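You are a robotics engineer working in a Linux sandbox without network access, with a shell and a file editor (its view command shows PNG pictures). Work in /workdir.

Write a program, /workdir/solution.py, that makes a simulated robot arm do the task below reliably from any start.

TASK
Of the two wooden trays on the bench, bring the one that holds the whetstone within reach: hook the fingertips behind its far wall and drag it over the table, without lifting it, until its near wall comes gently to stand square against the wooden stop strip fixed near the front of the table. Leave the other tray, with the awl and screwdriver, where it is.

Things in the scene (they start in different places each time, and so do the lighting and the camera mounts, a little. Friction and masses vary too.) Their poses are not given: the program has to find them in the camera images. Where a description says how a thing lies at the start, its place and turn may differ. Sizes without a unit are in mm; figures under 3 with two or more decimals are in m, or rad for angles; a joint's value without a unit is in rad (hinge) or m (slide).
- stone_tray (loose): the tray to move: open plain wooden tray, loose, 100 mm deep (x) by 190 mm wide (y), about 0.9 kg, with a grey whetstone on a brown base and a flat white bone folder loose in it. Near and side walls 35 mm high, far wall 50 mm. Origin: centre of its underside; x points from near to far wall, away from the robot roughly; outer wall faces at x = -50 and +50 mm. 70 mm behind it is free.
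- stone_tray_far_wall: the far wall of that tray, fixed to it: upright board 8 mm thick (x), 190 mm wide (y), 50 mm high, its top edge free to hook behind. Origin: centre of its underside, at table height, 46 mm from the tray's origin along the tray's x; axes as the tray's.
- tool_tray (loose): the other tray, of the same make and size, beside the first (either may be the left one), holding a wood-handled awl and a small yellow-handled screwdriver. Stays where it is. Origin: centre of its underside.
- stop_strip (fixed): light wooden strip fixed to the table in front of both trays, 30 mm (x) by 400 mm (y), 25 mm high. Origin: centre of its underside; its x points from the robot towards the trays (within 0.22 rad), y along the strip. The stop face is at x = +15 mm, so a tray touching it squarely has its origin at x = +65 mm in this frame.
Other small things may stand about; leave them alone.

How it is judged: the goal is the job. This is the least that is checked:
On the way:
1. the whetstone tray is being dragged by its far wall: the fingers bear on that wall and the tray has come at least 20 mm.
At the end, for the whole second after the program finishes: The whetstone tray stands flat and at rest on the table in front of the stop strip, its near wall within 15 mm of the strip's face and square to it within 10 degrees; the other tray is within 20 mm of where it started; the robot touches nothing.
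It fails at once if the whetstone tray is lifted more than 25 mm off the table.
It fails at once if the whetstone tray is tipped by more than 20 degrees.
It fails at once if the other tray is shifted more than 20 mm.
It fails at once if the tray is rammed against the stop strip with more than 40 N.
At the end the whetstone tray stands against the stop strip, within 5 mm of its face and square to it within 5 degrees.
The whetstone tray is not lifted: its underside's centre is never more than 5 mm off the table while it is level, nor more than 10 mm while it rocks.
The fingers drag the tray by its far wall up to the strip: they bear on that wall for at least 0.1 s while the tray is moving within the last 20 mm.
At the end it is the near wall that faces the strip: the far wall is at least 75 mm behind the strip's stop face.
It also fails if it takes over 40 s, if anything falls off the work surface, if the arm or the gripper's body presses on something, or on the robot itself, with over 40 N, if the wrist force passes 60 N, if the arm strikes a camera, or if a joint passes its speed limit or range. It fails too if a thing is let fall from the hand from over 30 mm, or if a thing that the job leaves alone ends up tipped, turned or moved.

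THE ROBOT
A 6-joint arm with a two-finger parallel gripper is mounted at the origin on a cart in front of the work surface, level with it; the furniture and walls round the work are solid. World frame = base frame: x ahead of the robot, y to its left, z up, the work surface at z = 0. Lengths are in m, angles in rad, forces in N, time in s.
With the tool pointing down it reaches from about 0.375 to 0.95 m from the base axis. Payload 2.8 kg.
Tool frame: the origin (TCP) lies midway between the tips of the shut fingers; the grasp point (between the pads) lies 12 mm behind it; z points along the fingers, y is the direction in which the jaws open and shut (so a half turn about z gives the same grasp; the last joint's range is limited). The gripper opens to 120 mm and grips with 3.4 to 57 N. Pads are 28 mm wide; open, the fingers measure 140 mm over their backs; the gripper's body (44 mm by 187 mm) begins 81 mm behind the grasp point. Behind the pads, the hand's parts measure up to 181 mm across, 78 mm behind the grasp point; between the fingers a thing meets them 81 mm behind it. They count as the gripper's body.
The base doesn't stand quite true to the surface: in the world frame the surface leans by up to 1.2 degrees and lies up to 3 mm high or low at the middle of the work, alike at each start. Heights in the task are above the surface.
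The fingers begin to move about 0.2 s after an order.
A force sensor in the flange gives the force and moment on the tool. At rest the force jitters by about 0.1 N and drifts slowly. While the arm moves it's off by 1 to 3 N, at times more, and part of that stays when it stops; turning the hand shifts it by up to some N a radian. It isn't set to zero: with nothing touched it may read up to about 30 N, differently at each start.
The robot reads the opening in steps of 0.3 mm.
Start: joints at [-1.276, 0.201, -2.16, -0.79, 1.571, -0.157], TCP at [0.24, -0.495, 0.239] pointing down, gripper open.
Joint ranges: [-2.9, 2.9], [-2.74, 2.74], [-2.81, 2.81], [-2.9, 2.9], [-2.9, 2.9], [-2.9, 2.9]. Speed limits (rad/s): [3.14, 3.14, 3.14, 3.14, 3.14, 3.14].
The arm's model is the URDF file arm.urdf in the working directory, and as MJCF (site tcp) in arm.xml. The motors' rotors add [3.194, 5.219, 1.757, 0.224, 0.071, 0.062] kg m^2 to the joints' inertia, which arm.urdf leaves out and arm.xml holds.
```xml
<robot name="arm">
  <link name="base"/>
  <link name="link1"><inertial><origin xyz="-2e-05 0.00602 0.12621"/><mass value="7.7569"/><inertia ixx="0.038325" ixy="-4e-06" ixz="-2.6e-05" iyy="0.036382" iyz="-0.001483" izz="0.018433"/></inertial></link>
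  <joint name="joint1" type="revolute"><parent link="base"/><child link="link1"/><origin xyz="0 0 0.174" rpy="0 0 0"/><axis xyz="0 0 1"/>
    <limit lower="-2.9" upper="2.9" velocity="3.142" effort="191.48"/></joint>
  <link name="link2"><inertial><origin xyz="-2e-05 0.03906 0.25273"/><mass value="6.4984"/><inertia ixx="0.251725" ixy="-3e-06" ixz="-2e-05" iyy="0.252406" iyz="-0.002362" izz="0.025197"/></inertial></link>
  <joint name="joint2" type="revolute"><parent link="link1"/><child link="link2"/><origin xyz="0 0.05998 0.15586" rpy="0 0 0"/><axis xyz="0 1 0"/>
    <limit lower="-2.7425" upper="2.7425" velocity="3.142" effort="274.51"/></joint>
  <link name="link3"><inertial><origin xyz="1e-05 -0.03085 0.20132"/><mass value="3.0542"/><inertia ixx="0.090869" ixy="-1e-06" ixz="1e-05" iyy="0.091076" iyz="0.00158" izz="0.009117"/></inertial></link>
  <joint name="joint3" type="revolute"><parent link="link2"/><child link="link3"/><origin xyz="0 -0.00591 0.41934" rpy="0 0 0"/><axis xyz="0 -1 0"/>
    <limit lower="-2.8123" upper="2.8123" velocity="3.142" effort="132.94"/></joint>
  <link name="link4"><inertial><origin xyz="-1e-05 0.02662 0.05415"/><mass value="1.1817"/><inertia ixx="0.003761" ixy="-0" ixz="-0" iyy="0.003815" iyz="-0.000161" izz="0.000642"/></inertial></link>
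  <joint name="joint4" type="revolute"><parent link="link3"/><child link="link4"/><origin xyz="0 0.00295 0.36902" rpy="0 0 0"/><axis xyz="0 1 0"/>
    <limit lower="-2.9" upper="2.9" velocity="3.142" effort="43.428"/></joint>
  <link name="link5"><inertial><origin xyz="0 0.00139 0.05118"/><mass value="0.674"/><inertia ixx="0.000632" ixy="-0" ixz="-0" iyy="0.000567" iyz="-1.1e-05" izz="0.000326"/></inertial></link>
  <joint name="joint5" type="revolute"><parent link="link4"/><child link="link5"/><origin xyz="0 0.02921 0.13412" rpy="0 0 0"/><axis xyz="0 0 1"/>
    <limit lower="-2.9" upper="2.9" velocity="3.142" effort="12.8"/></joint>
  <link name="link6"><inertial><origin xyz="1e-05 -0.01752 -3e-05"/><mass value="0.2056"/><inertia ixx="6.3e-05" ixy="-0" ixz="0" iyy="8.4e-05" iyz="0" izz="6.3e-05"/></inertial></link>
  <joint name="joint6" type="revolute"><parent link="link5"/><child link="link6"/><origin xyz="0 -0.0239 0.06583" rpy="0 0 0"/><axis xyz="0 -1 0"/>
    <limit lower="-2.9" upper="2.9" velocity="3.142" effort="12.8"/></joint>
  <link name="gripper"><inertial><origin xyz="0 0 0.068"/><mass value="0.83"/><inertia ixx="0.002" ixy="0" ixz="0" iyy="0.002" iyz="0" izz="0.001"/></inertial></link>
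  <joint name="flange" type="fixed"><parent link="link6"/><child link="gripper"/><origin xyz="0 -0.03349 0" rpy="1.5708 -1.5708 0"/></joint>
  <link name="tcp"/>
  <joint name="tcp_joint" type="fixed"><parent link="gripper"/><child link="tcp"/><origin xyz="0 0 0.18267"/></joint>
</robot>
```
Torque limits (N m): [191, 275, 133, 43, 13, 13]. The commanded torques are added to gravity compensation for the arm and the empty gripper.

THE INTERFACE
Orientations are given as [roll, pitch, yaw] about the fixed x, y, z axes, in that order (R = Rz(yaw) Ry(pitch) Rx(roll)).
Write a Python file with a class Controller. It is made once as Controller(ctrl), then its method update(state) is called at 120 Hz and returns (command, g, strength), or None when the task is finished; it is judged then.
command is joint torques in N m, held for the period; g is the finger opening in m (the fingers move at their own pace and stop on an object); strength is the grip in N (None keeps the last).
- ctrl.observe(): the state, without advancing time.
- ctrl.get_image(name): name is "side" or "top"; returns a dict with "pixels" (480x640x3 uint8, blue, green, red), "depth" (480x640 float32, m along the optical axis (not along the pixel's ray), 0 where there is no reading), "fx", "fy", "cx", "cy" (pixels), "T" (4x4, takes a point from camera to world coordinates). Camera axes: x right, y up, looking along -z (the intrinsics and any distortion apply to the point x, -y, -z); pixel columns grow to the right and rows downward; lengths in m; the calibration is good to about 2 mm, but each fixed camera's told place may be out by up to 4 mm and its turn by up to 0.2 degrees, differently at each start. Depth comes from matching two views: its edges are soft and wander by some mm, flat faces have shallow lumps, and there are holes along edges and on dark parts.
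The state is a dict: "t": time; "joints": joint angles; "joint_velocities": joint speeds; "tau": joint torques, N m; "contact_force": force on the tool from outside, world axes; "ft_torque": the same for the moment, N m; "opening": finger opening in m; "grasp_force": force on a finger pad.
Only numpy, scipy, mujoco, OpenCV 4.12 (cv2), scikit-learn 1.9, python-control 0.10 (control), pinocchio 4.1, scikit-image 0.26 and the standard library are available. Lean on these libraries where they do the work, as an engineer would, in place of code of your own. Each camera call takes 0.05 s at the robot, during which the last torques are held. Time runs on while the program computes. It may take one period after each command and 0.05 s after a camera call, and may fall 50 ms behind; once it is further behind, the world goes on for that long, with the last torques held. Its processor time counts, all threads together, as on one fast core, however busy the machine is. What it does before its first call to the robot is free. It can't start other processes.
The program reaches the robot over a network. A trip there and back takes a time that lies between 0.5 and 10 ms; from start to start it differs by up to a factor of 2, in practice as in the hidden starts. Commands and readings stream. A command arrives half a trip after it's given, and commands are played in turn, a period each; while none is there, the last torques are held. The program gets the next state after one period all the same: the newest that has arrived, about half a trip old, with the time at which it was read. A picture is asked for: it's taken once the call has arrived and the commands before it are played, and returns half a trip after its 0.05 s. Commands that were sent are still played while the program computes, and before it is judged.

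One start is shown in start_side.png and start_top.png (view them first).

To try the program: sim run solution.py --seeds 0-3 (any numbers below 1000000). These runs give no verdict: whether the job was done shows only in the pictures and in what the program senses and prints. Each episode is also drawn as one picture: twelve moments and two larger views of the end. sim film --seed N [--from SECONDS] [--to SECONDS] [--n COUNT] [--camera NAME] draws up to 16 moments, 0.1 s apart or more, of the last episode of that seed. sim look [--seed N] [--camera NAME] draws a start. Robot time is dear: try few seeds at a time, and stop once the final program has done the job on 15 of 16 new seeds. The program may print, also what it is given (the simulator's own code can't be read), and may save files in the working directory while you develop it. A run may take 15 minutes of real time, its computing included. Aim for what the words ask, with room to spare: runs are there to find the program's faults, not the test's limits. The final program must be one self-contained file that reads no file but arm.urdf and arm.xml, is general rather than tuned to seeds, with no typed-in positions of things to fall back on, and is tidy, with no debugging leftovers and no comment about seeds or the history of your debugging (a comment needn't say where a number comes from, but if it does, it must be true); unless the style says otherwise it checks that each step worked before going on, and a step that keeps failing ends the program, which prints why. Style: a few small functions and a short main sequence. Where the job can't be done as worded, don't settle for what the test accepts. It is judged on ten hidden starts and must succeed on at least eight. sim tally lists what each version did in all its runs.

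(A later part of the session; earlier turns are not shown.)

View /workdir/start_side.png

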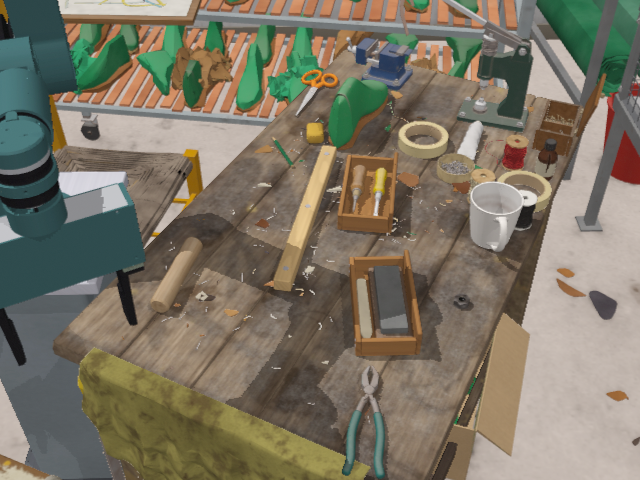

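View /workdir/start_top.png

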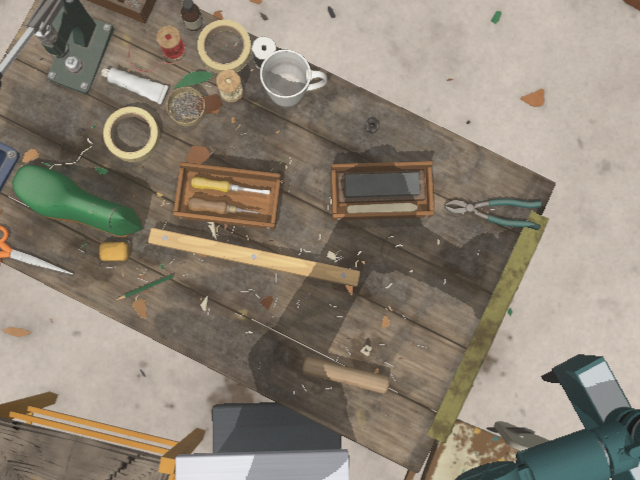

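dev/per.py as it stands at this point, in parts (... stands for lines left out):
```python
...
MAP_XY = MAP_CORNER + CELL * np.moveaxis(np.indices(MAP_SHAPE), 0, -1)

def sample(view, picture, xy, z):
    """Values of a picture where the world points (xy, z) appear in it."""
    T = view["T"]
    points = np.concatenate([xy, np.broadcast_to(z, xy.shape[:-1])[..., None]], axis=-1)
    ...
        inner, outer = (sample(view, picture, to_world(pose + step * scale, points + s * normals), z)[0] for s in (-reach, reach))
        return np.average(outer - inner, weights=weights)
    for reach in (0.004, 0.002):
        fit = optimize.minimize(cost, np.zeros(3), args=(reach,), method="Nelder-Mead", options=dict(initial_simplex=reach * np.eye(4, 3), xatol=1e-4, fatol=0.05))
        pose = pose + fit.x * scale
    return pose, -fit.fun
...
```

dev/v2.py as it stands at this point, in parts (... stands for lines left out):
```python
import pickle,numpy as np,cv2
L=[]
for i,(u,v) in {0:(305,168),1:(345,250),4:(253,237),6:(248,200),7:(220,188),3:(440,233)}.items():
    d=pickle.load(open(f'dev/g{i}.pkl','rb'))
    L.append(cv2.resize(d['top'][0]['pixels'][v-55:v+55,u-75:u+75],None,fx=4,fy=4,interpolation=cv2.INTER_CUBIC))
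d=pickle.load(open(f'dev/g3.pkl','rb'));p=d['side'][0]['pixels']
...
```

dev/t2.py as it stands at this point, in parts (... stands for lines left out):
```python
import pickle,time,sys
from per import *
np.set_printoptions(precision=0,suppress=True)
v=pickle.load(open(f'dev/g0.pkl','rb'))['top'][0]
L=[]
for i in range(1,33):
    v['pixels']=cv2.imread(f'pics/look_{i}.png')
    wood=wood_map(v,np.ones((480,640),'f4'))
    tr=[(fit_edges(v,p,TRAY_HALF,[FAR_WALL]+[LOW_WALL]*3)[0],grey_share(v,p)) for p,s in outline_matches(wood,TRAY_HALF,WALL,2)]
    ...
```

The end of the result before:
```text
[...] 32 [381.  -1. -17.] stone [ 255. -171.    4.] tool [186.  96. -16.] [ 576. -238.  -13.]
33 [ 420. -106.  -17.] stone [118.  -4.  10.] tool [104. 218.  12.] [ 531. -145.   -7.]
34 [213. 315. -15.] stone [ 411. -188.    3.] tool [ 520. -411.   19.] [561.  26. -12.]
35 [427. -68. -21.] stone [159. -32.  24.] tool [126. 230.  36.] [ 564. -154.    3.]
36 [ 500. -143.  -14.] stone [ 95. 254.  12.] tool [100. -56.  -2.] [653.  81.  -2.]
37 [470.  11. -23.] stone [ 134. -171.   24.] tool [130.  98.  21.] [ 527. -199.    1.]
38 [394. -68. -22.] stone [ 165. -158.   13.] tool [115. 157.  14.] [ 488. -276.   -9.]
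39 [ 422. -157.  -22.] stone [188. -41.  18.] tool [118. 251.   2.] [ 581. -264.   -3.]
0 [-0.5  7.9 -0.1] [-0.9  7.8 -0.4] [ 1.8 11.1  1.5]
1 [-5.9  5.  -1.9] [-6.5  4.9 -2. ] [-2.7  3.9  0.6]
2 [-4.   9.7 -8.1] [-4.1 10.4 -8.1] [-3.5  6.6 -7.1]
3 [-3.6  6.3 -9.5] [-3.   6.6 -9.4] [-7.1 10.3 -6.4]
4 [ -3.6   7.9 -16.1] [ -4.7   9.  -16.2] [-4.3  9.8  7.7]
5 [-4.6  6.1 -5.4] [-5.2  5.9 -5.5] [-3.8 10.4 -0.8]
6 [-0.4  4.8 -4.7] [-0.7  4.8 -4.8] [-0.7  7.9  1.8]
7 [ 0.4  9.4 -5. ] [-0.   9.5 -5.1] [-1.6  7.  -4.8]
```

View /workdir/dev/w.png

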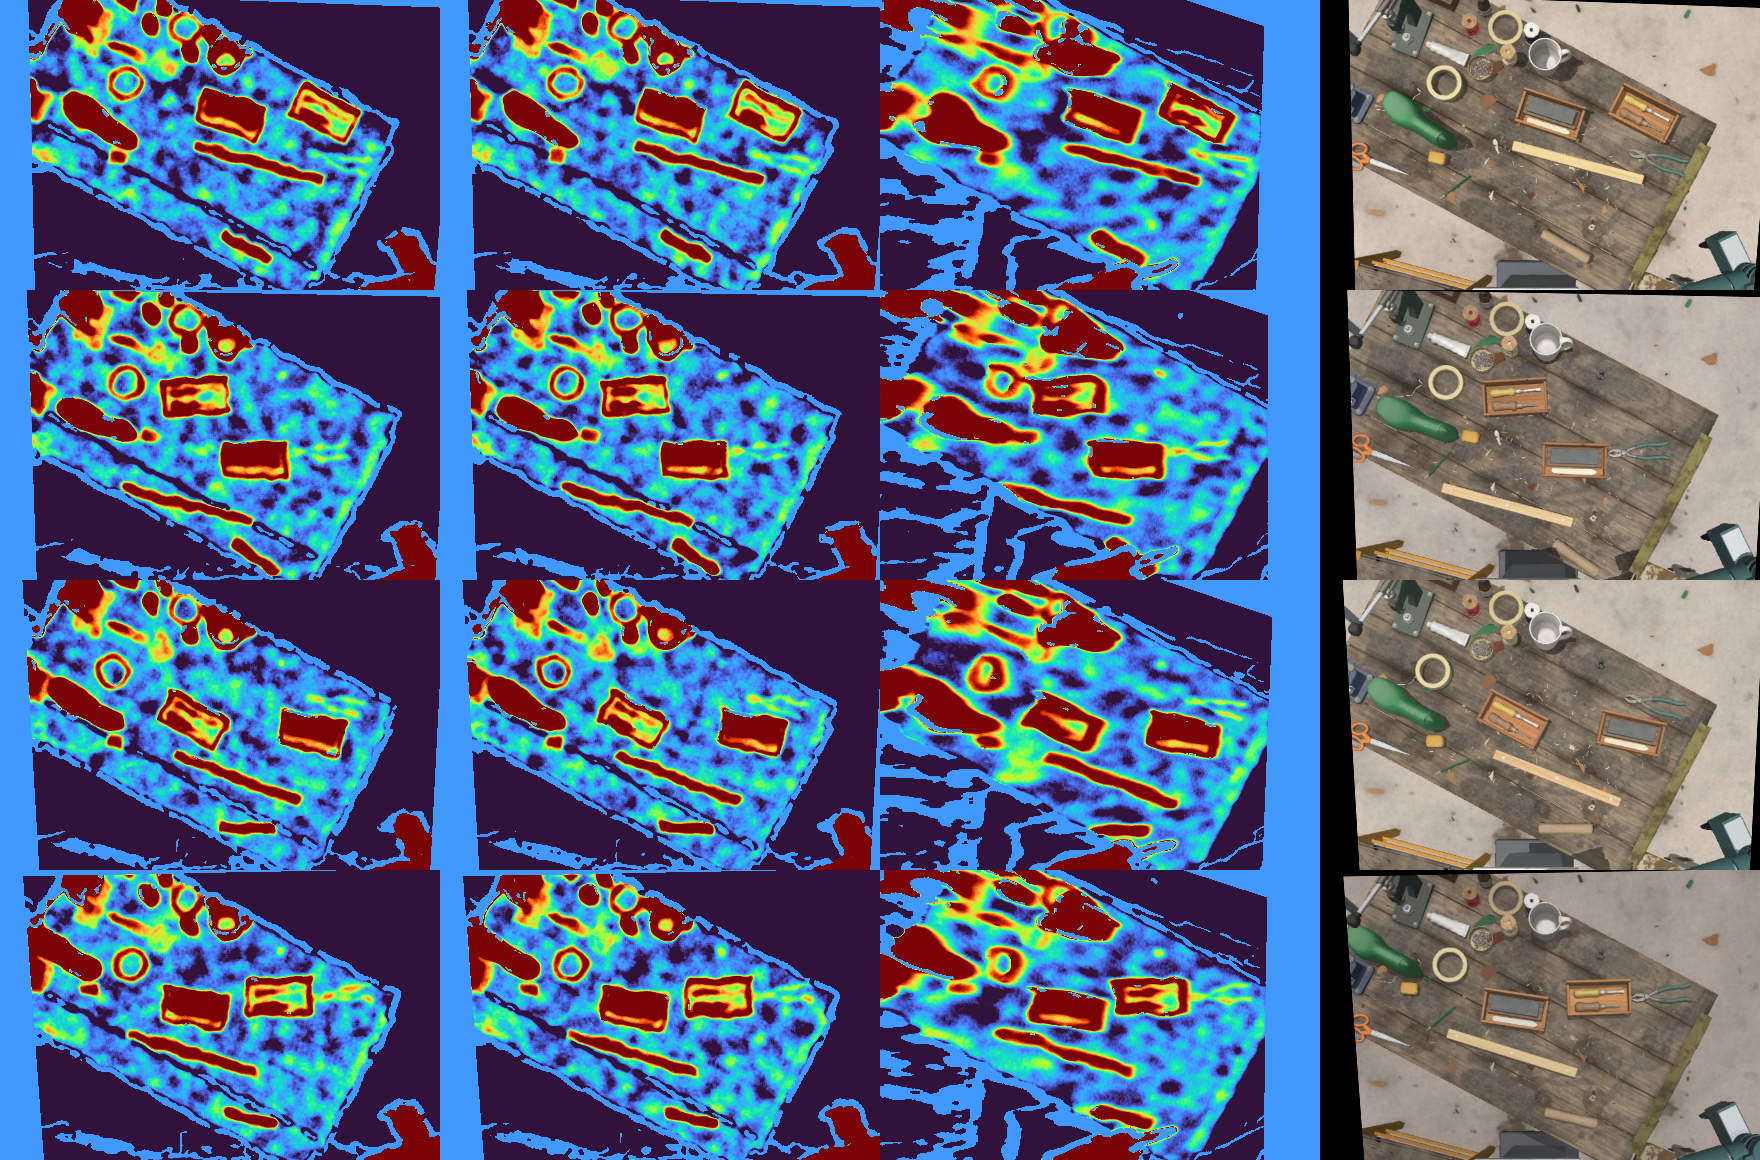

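```bash
cd /workdir; cat > solution.py <<'E'
"""Drag the whetstone tray by its far wall until it stands square against the stop strip.

Each round looks at the bench from above, plans one push with both fingertips on a
wall of the tray, makes it under a force guard and parks the arm for the next look.
The push is the drag by the far wall. Only if no drag can end clear of other things and
well in front of the strip is the tray first slid sideways by a side wall.

Planar poses are (x, y, yaw); hand poses are (x, y, z, yaw) with the tool pointing down.
"""
from collections import namedtuple
from itertools import product

import cv2
import mujoco
import numpy as np
from scipy import ndimage, optimize
from scipy.spatial.transform import Rotation

# Sizes of the things and of the hand (m).
TRAY_HALF = np.array([0.050, 0.095])
WALL, LOW_WALL, FAR_WALL = 0.008, 0.035, 0.050
STRIP_HALF, STRIP_HEIGHT = np.array([0.015, 0.200]), 0.025
SEATED_X = STRIP_HALF[0] + TRAY_HALF[0]
PAD_HALF, FINGER_THICKNESS, BODY_HALF = 0.014, 0.010, np.array([0.022, 0.094])

# Pushing.
TIP_Z, TRAVEL_Z = 0.020, 0.170           # fingertip heights
HOOK_GAP, OVERRUN = 0.016, 0.020         # room for camera error at both ends of a drag
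DRAG_OPENING, SLIDE_OPENING = 0.120, 0.066
PUSH_SPEED, TOUCH_SPEED = 0.040, 0.012   # m/s
STOP_FORCE, LANDING_FORCE = 13.0, 8.0    # N
TURN_RADIUS = 0.085                      # lever of the table's friction on the tray
MAX_GAP, MAX_SKEW = 0.003, np.radians(2.5)
PERIOD, TIME_LIMIT = 1 / 120, 40.0

# Map of the arm's working area.
MAP_CORNER, CELL, MAP_SHAPE = np.array([0.15, -0.70]), 0.003, (290, 440)
MAP_XY = MAP_CORNER + CELL * np.moveaxis(np.indices(MAP_SHAPE), 0, -1)

Scene = namedtuple("Scene", "tray other strip room")
Push = namedtuple("Push", "name path opening")


class Failure(Exception):
    """A step did not work; the message says why."""


# ---------------------------------------------------------------- planar geometry

def rot(angle):
    c, s = np.cos(angle), np.sin(angle)
    return np.moveaxis(np.array([[c, -s], [s, c]]), (0, 1), (-2, -1))


def to_world(pose, points):
    """Points (n, 2) fixed to a pose, or to each pose of a path, in the outer frame."""
    return points @ rot(-pose[..., 2]) + pose[..., None, :2]


def to_local(pose, points):
    return (points - pose[:2]) @ rot(pose[2])


def relative(frame, pose):
    return np.append(to_local(frame, pose[:2]), pose[2] - frame[2])


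def compose(frame, pose):
    xy = to_world(frame, pose[..., None, :2])[..., 0, :]
    return np.concatenate([xy, frame[..., 2:] + pose[..., 2:]], axis=-1)


def outline(half, count):
    """Points along a rectangle's far, near, left and right edges, and their normals."""
    normals = np.repeat([[1, 0], [-1, 0], [0, 1], [0, -1]], count, axis=0)
    along = np.tile(np.linspace(-1, 1, count), 4)[:, None]
    return (normals + along * np.abs(normals[:, ::-1])) * half, normals


def footprint(pose, half):
    return (np.abs(to_local(pose, MAP_XY)) <= half).all(-1)


# ---------------------------------------------------------------- seeing

def sample(view, picture, xy, z):
    """Values of a picture where the world points (xy, z) appear in it."""
    points = np.concatenate([xy, np.broadcast_to(z, xy.shape[:-1])[..., None]], axis=-1)
    x, y, w = np.moveaxis((points - view["T"][:3, 3]) @ view["T"][:3, :3], -1, 0)
    u, v = np.atleast_2d(view["cx"] - view["fx"] * x / w, view["cy"] + view["fy"] * y / w)
    return cv2.remap(picture, np.float32(u), np.float32(v), cv2.INTER_LINEAR)


def height_cloud(view):
    """Each pixel's world x, y and its height above the plane fitted to the bench top."""
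    depth = cv2.medianBlur(view["depth"], 5)
    v, u = np.indices(depth.shape)
    rays = np.dstack([(u - view["cx"]) / view["fx"], (view["cy"] - v) / view["fy"], -np.ones(u.shape)])
    cloud = (rays * depth[..., None]) @ view["T"][:3, :3].T + view["T"][:3, 3]
    points, plane = cloud[::5, ::5].reshape(-1, 3), np.zeros(3)
    terms = np.c_[points[:, :2], np.ones(len(points))]
    for band in (0.030, 0.015, 0.008, 0.005, 0.005):
        on = np.abs(points[:, 2] - terms @ plane) < band
        plane = np.linalg.lstsq(terms[on], points[on, 2], rcond=None)[0]
    height = cloud[..., 2] - cloud[..., :2] @ plane[:2] - plane[2]
    return cloud[..., :2], np.float32(np.where(depth > 0, height, 0))


def match_outlines(wood, half, band, count, name):
    """Rough poses of the rectangles whose rim is wood and whose surround is not."""
    n = int((np.hypot(*half) + 0.02) / CELL)
    grid = CELL * np.moveaxis(np.mgrid[-n:n + 1, -n:n + 1], 0, -1)
    yaws, scores = np.radians(np.arange(-48, 49, 3)), []
    for yaw in yaws:
        out = (np.abs(grid @ rot(yaw)) - half).max(-1)
        rim, surround = (out <= 0) & (out > -band), (out > 0.003) & (out < 0.012)
        kernel = np.float32(rim / rim.sum() - surround / surround.sum())
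        scores.append(cv2.filter2D(wood, -1, kernel, borderType=cv2.BORDER_CONSTANT))
    best, poses = np.max(scores, 0), []
    for _ in range(count):
        cell = np.unravel_index(best.argmax(), MAP_SHAPE)
        if best[cell] < 0.45:
            raise Failure(f"cannot find {name}")
        poses.append(np.append(MAP_XY[cell], yaws[np.argmax([s[cell] for s in scores])]))
        best[footprint(poses[-1], 1.7 * half)] = 0
    return poses


def fit_edges(view, warmth, pose, half, edge_heights):
    """Refine a pose on the colour step across the four top edges."""
    points, normals = outline(half, 40)
    z, lengths = np.repeat(edge_heights, 40), np.abs(normals) @ half[::-1]
    scale = np.array([1, 1, 1 / half[1]])

    def cost(step, reach):
        inner, outer = (sample(view, warmth, to_world(pose + step * scale, points + s * normals), z)[0]
                        for s in (-reach, reach))
        return np.average(outer - inner, weights=lengths)

    for reach in (0.004, 0.002):
        options = dict(initial_simplex=reach * np.eye(4, 3), xatol=1e-4, fatol=0.05)
        pose = pose + scale * optimize.minimize(cost, np.zeros(3), (reach,), "Nelder-Mead", options=options).x
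    return pose


def grey_share(view, tray):
    """Share of a tray's inside that is as colourless as the whetstone."""
    inside = to_world(tray, np.moveaxis(np.mgrid[-0.04:0.04:20j, -0.08:0.08:40j], 0, -1))
    hsv = cv2.cvtColor(sample(view, view["pixels"], inside, LOW_WALL), cv2.COLOR_BGR2HSV)
    return np.mean(hsv[..., 1] < 60)


def flat_things(view):
    """Map of tools too flat to show in depth: cool-coloured parts and the bright metal joined to them."""
    picture = sample(view, view["pixels"], MAP_XY, 0.005)
    _, green, red = np.moveaxis(np.float32(picture), -1, 0)
    blobs, _ = ndimage.label(green > 1.05 * red + 3, np.ones((3, 3)))
    cool = (blobs > 0) & (np.bincount(blobs.ravel())[blobs] >= 20)
    metal = green > 1.2 * cv2.medianBlur(picture[..., 1].copy(), 41)
    metal &= red < 1.15 * green
    joined = ndimage.binary_propagation(cool, mask=ndimage.binary_dilation(cool | metal, iterations=2))
    return joined & (cool | metal)


def room_maps(view, xy, height, tray, other, strip):
    """Signed distance to what the tray, the fingers and the hand's body could each run into."""
    cells = np.rint((xy - MAP_CORNER) / CELL).astype(int)
    valid = ((cells >= 0) & (cells < MAP_SHAPE)).all(-1)
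    tops = np.zeros(MAP_SHAPE, np.float32)
    np.maximum.at(tops, tuple(cells[valid].T), height[valid])
    flat = flat_things(view) & ~footprint(tray, TRAY_HALF + 0.002)
    for pose, half in ((tray, TRAY_HALF), (other, TRAY_HALF), (strip, STRIP_HALF)):
        tops[footprint(pose, half + 0.015)] = 0
    standing = ndimage.binary_opening(tops > 0.013) | footprint(other, TRAY_HALF)
    blocked = dict(tray=standing | flat, fingers=standing | footprint(strip, STRIP_HALF), body=tops > 0.085)
    distance = ndimage.distance_transform_edt
    return {part: CELL * (distance(~cells) - distance(cells)) for part, cells in blocked.items()}


def find_scene(view):
    xy, height = height_cloud(view)
    blue, _, red = np.moveaxis(np.float32(view["pixels"]), -1, 0)
    warmth = red - blue
    wood = np.clip((warmth / (red + 10) - 0.2) / 0.15, 0, 1) * np.clip(height / 0.008, 0, 1)
    wood = sample(view, wood, MAP_XY, LOW_WALL)
    trays = [fit_edges(view, warmth, pose, TRAY_HALF, [FAR_WALL] + [LOW_WALL] * 3)
             for pose in match_outlines(wood, TRAY_HALF, WALL, 2, "both trays")]
    other, tray = sorted(trays, key=lambda pose: grey_share(view, pose))
    if grey_share(view, tray) - grey_share(view, other) < 0.15:
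        raise Failure("cannot tell which tray holds the whetstone")
    strip, = match_outlines(wood, STRIP_HALF, STRIP_HALF[0], 1, "the stop strip")
    strip = fit_edges(view, warmth, strip, STRIP_HALF, [STRIP_HEIGHT] * 4)
    return Scene(tray, other, strip, room_maps(view, xy, height, tray, other, strip))


# ---------------------------------------------------------------- planning

TRAY_EDGE = outline(TRAY_HALF, 17)[0]


def clearance(room, path, points):
    """Least distance to an obstacle at each pose of a path."""
    cells = (to_world(path, points) - MAP_CORNER) / CELL
    return ndimage.map_coordinates(room, np.moveaxis(cells, -1, 0), order=1, mode="nearest").min(-1)


def hand_path(tray_path, heading, reach):
    """Hand poses that keep the fingers on the wall facing `heading`, led in from HOOK_GAP behind it."""
    def offset(distance):
        return np.array([distance * np.cos(heading), distance * np.sin(heading), heading])
    return np.vstack([compose(tray_path[0], offset(reach + PAD_HALF + HOOK_GAP)),
                      compose(tray_path, offset(reach + PAD_HALF))])


def crowding(scene, tray_path, push):
    """Cost of passing close to things, and the least clearance on the way."""
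    fingers = outline(np.array([PAD_HALF, push.opening / 2 + FINGER_THICKNESS]), 5)[0]
    gaps = np.concatenate([clearance(scene.room["tray"], tray_path[1:], TRAY_EDGE),
                           clearance(scene.room["fingers"], push.path, fingers),
                           clearance(scene.room["body"], push.path, outline(BODY_HALF, 7)[0])])
    edge = to_local(scene.strip, to_world(tray_path, TRAY_EDGE))
    into_strip = np.minimum(STRIP_HALF[0] - edge[..., 0], STRIP_HALF[1] + 0.01 - np.abs(edge[..., 1])).max()
    cost = np.sum(np.maximum(0, 1 - gaps / 0.020) ** 3) + (max(0, into_strip) / 0.004) ** 2
    return cost + 50 * (gaps.min() < 0.001), gaps.min()


def drag_path(start, drift, swerve, pace):
    """Tray poses in the strip's frame up to the strip, and how hard they are to steer.

    The tray moves at the angle `drift` to its own heading while its yaw, with an extra
    `swerve` half way, is brought to zero: early for a high `pace`, late for a low one.
    """
    s = np.linspace(0, 1, 17)
    x = start[0] + s * min(SEATED_X - start[0], -0.001)
    yaw = start[2] * (1 - s) ** pace + swerve * np.sin(np.pi * s) ** 2
    course = (yaw[1:] + yaw[:-1]) / 2 + drift
    y = start[1] + np.append(0, np.cumsum(np.diff(x) * np.tan(course)))
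    # Both fingers stay on the wall while the line of the push passes between them.
    turn_rate = np.diff(yaw) * np.cos(course) / -np.diff(x)
    push_line = TURN_RADIUS ** 2 * turn_rate + TRAY_HALF[0] * np.tan(drift)
    effort = np.mean(np.minimum(np.abs(push_line) / (DRAG_OPENING / 2), 2.5) ** 3)
    return np.c_[x, y, yaw], effort + 3 * drift ** 2 + 10 * swerve ** 2


def best_drag(scene, tray):
    """(cost, clearance, push) of the best drag from a tray pose to the strip."""
    options = []
    for drift, swerve, pace in product(np.radians([0, -10, 10, -20, 20]), np.radians([0, -10, 10]), (1, 1.4, 2)):
        local, effort = drag_path(relative(scene.strip, tray), drift, swerve, pace)
        path = compose(scene.strip, local)
        push = Push("drag", hand_path(path, 0, TRAY_HALF[0]), DRAG_OPENING)
        cost, gap = crowding(scene, path, push)
        overhang = max(0, abs(local[-1, 1]) + TRAY_HALF[1] - STRIP_HALF[1])
        options.append((cost + effort + (overhang / 0.016) ** 2, gap, push))
    cost, gap, push = min(options, key=lambda option: option[0])
    beyond = compose(push.path[-1], np.array([-OVERRUN, 0, 0]))
    return cost, gap, push._replace(path=np.vstack([push.path, beyond]))


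def slide_then_drag(scene, shift):
    """(cost, clearance, push) of sliding the tray along its own y to make way for a drag."""
    path = compose(scene.tray, np.outer(np.linspace(0, 1, 9), [0, shift, 0]))
    push = Push("slide", hand_path(path, -np.sign(shift) * np.pi / 2, TRAY_HALF[1]), SLIDE_OPENING)
    cost, gap = crowding(scene, path, push)
    if gap < 0:
        return np.inf, gap, push
    drag_cost, drag_gap, _ = best_drag(scene, path[-1])
    return cost + drag_cost + 10 * abs(shift), min(gap, drag_gap), push


def plan_push(scene):
    slide_cost = 8.0
    cost, gap, push = best_drag(scene, scene.tray)
    if cost > slide_cost:
        slides = [slide_then_drag(scene, side * shift) for side in (-1, 1) for shift in np.arange(0.02, 0.19, 0.02)]
        slide = min(slides, key=lambda option: option[0])
        if slide[0] + slide_cost < cost:
            cost, gap, push = slide
    if gap < -2 * CELL:
        raise Failure("every way to the strip runs into something")
    return push


# ---------------------------------------------------------------- moving

class Arm:
    """Joint servo; its motions are generators that yield one command per period."""

    KP, KD, KI = 330.0, 30.0, 1400.0   # per unit inertia

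    def __init__(self):
        self.model = mujoco.MjModel.from_xml_path("arm.xml")
        self.data = mujoco.MjData(self.model)
        self.state, self.opening = None, DRAG_OPENING

    def reset(self):
        """Take the measured joints as the reference."""
        self.q, self.dq, self.integral = self.state["joints"].copy(), np.zeros(6), np.zeros(6)
        self.pose = self.hand()

    def forward(self, q):
        self.data.qpos[:] = q
        mujoco.mj_forward(self.model, self.data)
        return self.data.site_xpos[0].copy(), self.data.site_xmat[0].reshape(3, 3).copy()

    def hand(self):
        position, R = self.forward(self.state["joints"])
        return np.append(position, np.arctan2(R[1, 0], R[0, 0]))

    def solve(self, pose):
        """Joints for a hand pose close to the last one."""
        q, goal, J = self.q.copy(), Rotation.from_euler("xz", [np.pi, pose[3]]).as_matrix(), np.zeros((6, 6))
        for _ in range(2):
            position, R = self.forward(q)
            mujoco.mj_jacSite(self.model, self.data, J[:3], J[3:], 0)
            q += np.linalg.solve(J, np.append(pose[:3] - position, Rotation.from_matrix(goal @ R.T).as_rotvec()))
        return q

    def command(self, pose):
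        step = np.clip(self.solve(pose) - self.q, -(np.abs(self.dq) + 0.05) * PERIOD, (np.abs(self.dq) + 0.05) * PERIOD)
        dq = step / PERIOD
        ddq = np.clip((dq - self.dq) / PERIOD, -5, 5)
        error = self.q - self.state["joints"]
        self.integral += error * PERIOD
        wanted = ddq + self.KP * error + self.KD * (self.dq - self.state["joint_velocities"]) + self.KI * self.integral
        torque = np.zeros(6)
        mujoco.mj_mulM(self.model, self.data, torque, wanted)
        self.q, self.dq, self.pose = self.q + step, dq, pose
        return torque, self.opening, None

    def hold(self, seconds):
        """Stay put; returns the mean wrist force over the last 0.1 s."""
        forces = []
        for _ in range(round(seconds / PERIOD)):
            yield self.command(self.pose)
            forces.append(self.state["contact_force"])
        return np.mean(forces[-12:], axis=0)

    def move(self, goal, speed, stop=lambda: False):
        """Smooth straight move at a mean speed; returns False if `stop` cut it short."""
        start = self.pose
        seconds = max(0.35, np.linalg.norm((goal - start)[:3]) / speed, abs(goal[3] - start[3]))
        for s in np.linspace(0, 1, round(seconds / PERIOD)):
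            yield self.command(start + (goal - start) * s ** 3 * (10 - 15 * s + 6 * s ** 2))
            if stop():
                return False
        return True

    def follow(self, path, slow_end, stop):
        """Follow hand poses, slowly into the first contact and over the last `slow_end` metres."""
        travel = np.append(0, np.cumsum(np.linalg.norm(np.diff(path, axis=0) * [1, 1, 1, 0.06], axis=1)))
        done, speed = 0.0, 0.0
        while done < travel[-1]:
            away = min(done - HOOK_GAP, travel[-1] - slow_end - done)
            wanted = np.clip(TOUCH_SPEED + 2.5 * away, TOUCH_SPEED, PUSH_SPEED)
            speed = min(wanted, speed + 0.15 * PERIOD)
            done += speed * PERIOD
            yield self.command(np.array([np.interp(done, travel, column) for column in path.T]))
            if stop():
                return False
        return True

    def relax(self):
        """Come to rest and leave the arm to gravity compensation, so that the program may think."""
        yield from self.hold(0.3)
        yield np.zeros(6), self.opening, None


# ---------------------------------------------------------------- the job

def hand_poses(arm, push):
    """The push as hand poses, with the half turn of the hand that spares the last joint."""
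    path = np.insert(push.path, 2, TIP_Z, axis=1)
    swing = np.arctan2(path[0, 1], path[0, 0]) - np.arctan2(arm.pose[1], arm.pose[0])
    path[:, 3] += np.pi * np.round((arm.pose[3] + swing - path[0, 3]) / np.pi)
    return path


def at_height(pose, z):
    return np.array([pose[0], pose[1], z, pose[3]])


def hook(arm, pose, opening):
    """Lower the fingertips behind the wall; returns False if they land on something."""
    arm.opening = opening
    yield from arm.move(at_height(pose, TRAVEL_Z), 0.35)
    yield from arm.move(at_height(pose, FAR_WALL + 0.025), 0.15)
    zero = yield from arm.hold(0.25)
    if np.linalg.norm((arm.hand() - arm.pose)[:3]) > 0.005 or abs(arm.state["opening"] - opening) > 0.005:
        return False
    return (yield from arm.move(pose, 0.05, lambda: arm.state["contact_force"][2] - zero[2] > LANDING_FORCE))


def push_tray(arm, push, path):
    """Push along the path until it ends or the tray resists, then let go of the wall."""
    zero = yield from arm.hold(0.25)

    def resisted():
        return np.linalg.norm(arm.state["contact_force"] - zero) > STOP_FORCE

    ran_out = yield from arm.follow(path, OVERRUN + 0.008 if push.name == "drag" else 0, resisted)
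    print(f"{push.name} " + ("ran its full length" if ran_out else "stopped on force"))
    yaw = push.path[0, 2] + arm.pose[3] - path[0, 3]
    yield from arm.move(arm.pose + HOOK_GAP * np.array([np.cos(yaw), np.sin(yaw), 0, 0]), 0.03)


def look(ctrl, arm):
    for _ in range(3):
        yield from arm.relax()
        try:
            return find_scene(ctrl.get_image("top"))
        except Failure as failure:
            reason = failure
    raise reason


def seated(scene):
    x, y, skew = relative(scene.strip, scene.tray)
    print(f"tray: gap {1e3 * (x - SEATED_X):.1f} mm, skew {np.degrees(skew):.1f} deg, {1e3 * y:.0f} mm along the strip")
    return abs(x - SEATED_X) < MAX_GAP and abs(skew) < MAX_SKEW and abs(y) < STRIP_HALF[1] - 0.02


def job(ctrl, arm):
    arm.reset()
    park = arm.pose
    first = scene = yield from look(ctrl, arm)
    while not seated(scene):
        if arm.state["t"] > TIME_LIMIT - 12:
            raise Failure("the tray is not against the strip and there is no time for another push")
        push = plan_push(scene)
        yield from arm.relax()
        path = hand_poses(arm, push)
        if (yield from hook(arm, path[0], push.opening)):
            yield from push_tray(arm, push, path)
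        else:
            print("the fingers did not get down behind the wall")
        yield from arm.move(at_height(arm.pose, TRAVEL_Z), 0.18)
        yield from arm.move(park, 0.35)
        scene = yield from look(ctrl, arm)
        if np.linalg.norm((scene.other - first.other)[:2]) > 0.010:
            raise Failure("the other tray has moved")
    print("done: the whetstone tray stands against the strip")


class Controller:
    def __init__(self, ctrl):
        cv2.setNumThreads(1)
        self.arm = Arm()
        self.steps = job(ctrl, self.arm)

    def update(self, state):
        self.arm.state = state
        try:
            return next(self.steps, None)
        except Failure as failure:
            print("stopped:", failure)
            return None
E
cat > dev/plan.py <<'E'
import sys,pickle,time;sys.path.insert(0,'/workdir')
import solution as S
from solution import *
np.set_printoptions(precision=0,suppress=True)
cv2.setNumThreads(1)
k=np.array([1e3,1e3,57.3]);L=[]
def px(p):return np.int32(((p-MAP_CORNER)/CELL)[...,::-1]*2)
def show(name,v,sc):
    im=cv2.resize(sample(v,v['pixels'],MAP_XY,.02),None,fx=2,fy=2)
    im[cv2.resize(np.uint8(sc.room['tray']<0),None,fx=2,fy=2)>0,2]=255
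    im[cv2.resize(np.uint8(sc.room['body']<0),None,fx=2,fy=2)>0,0]=255
    out=f'{name} {relative(sc.strip,sc.tray)*k}'
    for _ in range(3):
        t=time.time()
        c,g,_=best_drag(sc,sc.tray)
        try:p=plan_push(sc)
        except Failure as e: out+=str(e);break
        d=.064 if p.name=='drag' else .109
        P=p.path[1:-1] if p.name=='drag' else p.path[1:]
        T=compose(P,np.array([-d,0,0.]));T[:,2]+=sc.tray[2]-T[0,2]
        for q in T[::4]:cv2.polylines(im,[px(to_world(q,TRAY_HALF*np.array([[1,1],[1,-1],[-1,-1],[-1,1]])))],True,(0,255,0) if p.name=='drag' else (255,255,0))
        out+=f' | c={c:.1f} gap={g*1e3:.0f} {p.name} -> {relative(sc.strip,T[-1])*k} {time.time()-t:.1f}s'
        if p.name=='drag':break
        sc=sc._replace(tray=T[-1])
    print(out);im=im[::-1,::-1][130:480,200:680].copy();cv2.putText(im,name,(5,340),0,1,(255,255,255),2);L.append(im)
for i in range(8):
    v=pickle.load(open(f'dev/g{i}.pkl','rb'))['top'][0];t=time.time();sc=find_scene(v);show(f'g{i}',v,sc)
# colour-only pictures: the depth is replaced by a stand-in
hc=S.height_cloud;rm=S.room_maps
v=pickle.load(open(f'dev/g0.pkl','rb'))['top'][0];xy,h=hc(v)
S.height_cloud=lambda v:(xy,np.float32((xy[...,0]>.27)&(xy[...,1]>-.45))*.01)
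for i in range(1,33):
    v['pixels']=cv2.imread(f'pics/look_{i}.png')
    try: show(str(i+7),v,find_scene(v))
    except Failure as e:print(i+7,e);L.append(L[0]*0)
for j in (0,1):cv2.imwrite(f'dev/p{j}.png',np.vstack([np.hstack(L[i:i+4]) for i in range(20*j,20*j+20,4)]))
E
python3 dev/plan.py
```

View /workdir/dev/p0.png

View /workdir/dev/p1.png

```text
g0 [115. 115.  -3.] | c=0.2 gap=12 drag -> [ 65. 107.   0.] 0.0s
g1 [ 179. -157.   13.] | c=1.7 gap=11 drag -> [  65. -114.    0.] 0.0s
g2 [147. 114.  16.] | c=0.1 gap=53 drag -> [ 65. 103.   0.] 0.0s
g3 [ 200. -156.    8.] | c=0.8 gap=37 drag -> [  65. -114.    0.] 0.0s
g4 [116.  99.  13.] | c=0.1 gap=36 drag -> [65. 84.  0.] 0.0s
g5 [208.  -8.  15.] | c=0.8 gap=9 drag -> [65. 24.  0.] 0.0s
g6 [123.  29.   9.] | c=0.0 gap=54 drag -> [65. 24.  0.] 0.0s
g7 [104. 262.  26.] | c=66.3 gap=61 slide -> [139. 191.  26.] 0.2s | c=6.0 gap=9 drag -> [ 65. 141.   0.] 0.0s
8 cannot find the stop strip
9 [111.  82.  12.] | c=0.1 gap=42 drag -> [65. 68.  0.] 0.0s
10 [173. -71.  13.] | c=0.0 gap=25 drag -> [ 65. -83.   0.] 0.0s
11 [105. 134.   3.] | c=1.0 gap=39 drag -> [ 65. 118.   0.] 0.0s
12 [214.  19.  18.] | c=0.0 gap=24 drag -> [65. -5.  0.] 0.0s
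13 [216. 115.   9.] | c=0.0 gap=56 drag -> [ 65. 103.  -0.] 0.0s
14 [133.  63.   4.] | c=0.0 gap=52 drag -> [65. 61.  0.] 0.0s
15 [102. -34.  -1.] | c=51.5 gap=-2 slide -> [102.   6.  -1.] 0.3s | c=0.2 gap=9 drag -> [65.  7.  0.] 0.0s
16 [167. -17.  23.] | c=1.0 gap=9 drag -> [ 65. -20.   0.] 0.0s
17 [221. 183.  -3.] | c=1.1 gap=16 drag -> [ 65. 113.   0.] 0.0s
18 [115. 216.  24.] | c=22.2 gap=19 slide -> [148. 143.  24.] 0.1s | c=0.2 gap=29 drag -> [ 65. 109.   0.] 0.0s
19 [118. 266.  10.] | c=67.7 gap=35 slide -> [125. 227.  10.] 0.1s | c=42.1 gap=6 drag -> [ 65. 205.   0.] 0.0s
20 [126. -70.  22.] | c=2.2 gap=7 drag -> [ 65. -71.   0.] 0.0s
21 [123. -86.  10.] | c=0.1 gap=43 drag -> [ 65. -91.   0.] 0.0s
22 cannot find the stop strip
23 [ 199. -130.   15.] | c=0.8 gap=13 drag -> [  65. -109.    0.] 0.0s
24 [162.  98.  15.] | c=0.0 gap=54 drag -> [65. 85.  0.] 0.0s
25 [130. -28.  11.] | c=0.0 gap=61 drag -> [ 65. -34.   0.] 0.0s
26 [134. -21.  29.] | c=0.4 gap=13 drag -> [ 65. -53.   0.] 0.0s
27 [196.  74.  14.] | c=0.0 gap=37 drag -> [65. 57.  0.] 0.0s
28 [ 235. -118.   13.] | c=0.1 gap=15 drag -> [  65. -104.    0.] 0.0s
29 [ 284. -151.   11.] | c=0.5 gap=12 drag -> [ 65. -95.   0.] 0.0s
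30 [192. -42.  24.] | c=0.1 gap=30 drag -> [ 65. -69.  -0.] 0.0s
31 [201.  63.  23.] | c=62.8 gap=-5 slide -> [239. -29.  23.] 0.1s | c=1.4 gap=9 drag -> [ 65. -74.   0.] 0.0s
32 [ 255. -171.    4.] | c=0.5 gap=11 drag -> [  65. -107.    0.] 0.0s
33 [118.  -3.  11.] | c=56.4 gap=-1 drag -> [ 65. -23.   0.] 0.1s
34 cannot find the stop strip
35 [159. -33.  24.] | c=0.8 gap=11 drag -> [ 65. -36.   0.] 0.0s
36 [ 95. 254.  12.] | c=71.4 gap=32 slide -> [116. 157.  12.] 0.1s | c=7.6 gap=8 drag -> [ 65. 144.   0.] 0.0s
37 [ 134. -171.   24.] | c=13.1 gap=7 slide -> [ 118. -134.   24.] 0.2s | c=4.1 gap=23 drag -> [  65. -125.    0.] 0.0s
38 [ 165. -161.   13.] | c=2.6 gap=35 drag -> [  65. -123.    0.] 0.0s
39 [188. -41.  18.] | c=0.6 gap=9 drag -> [ 65. -39.   0.] 0.0s
```

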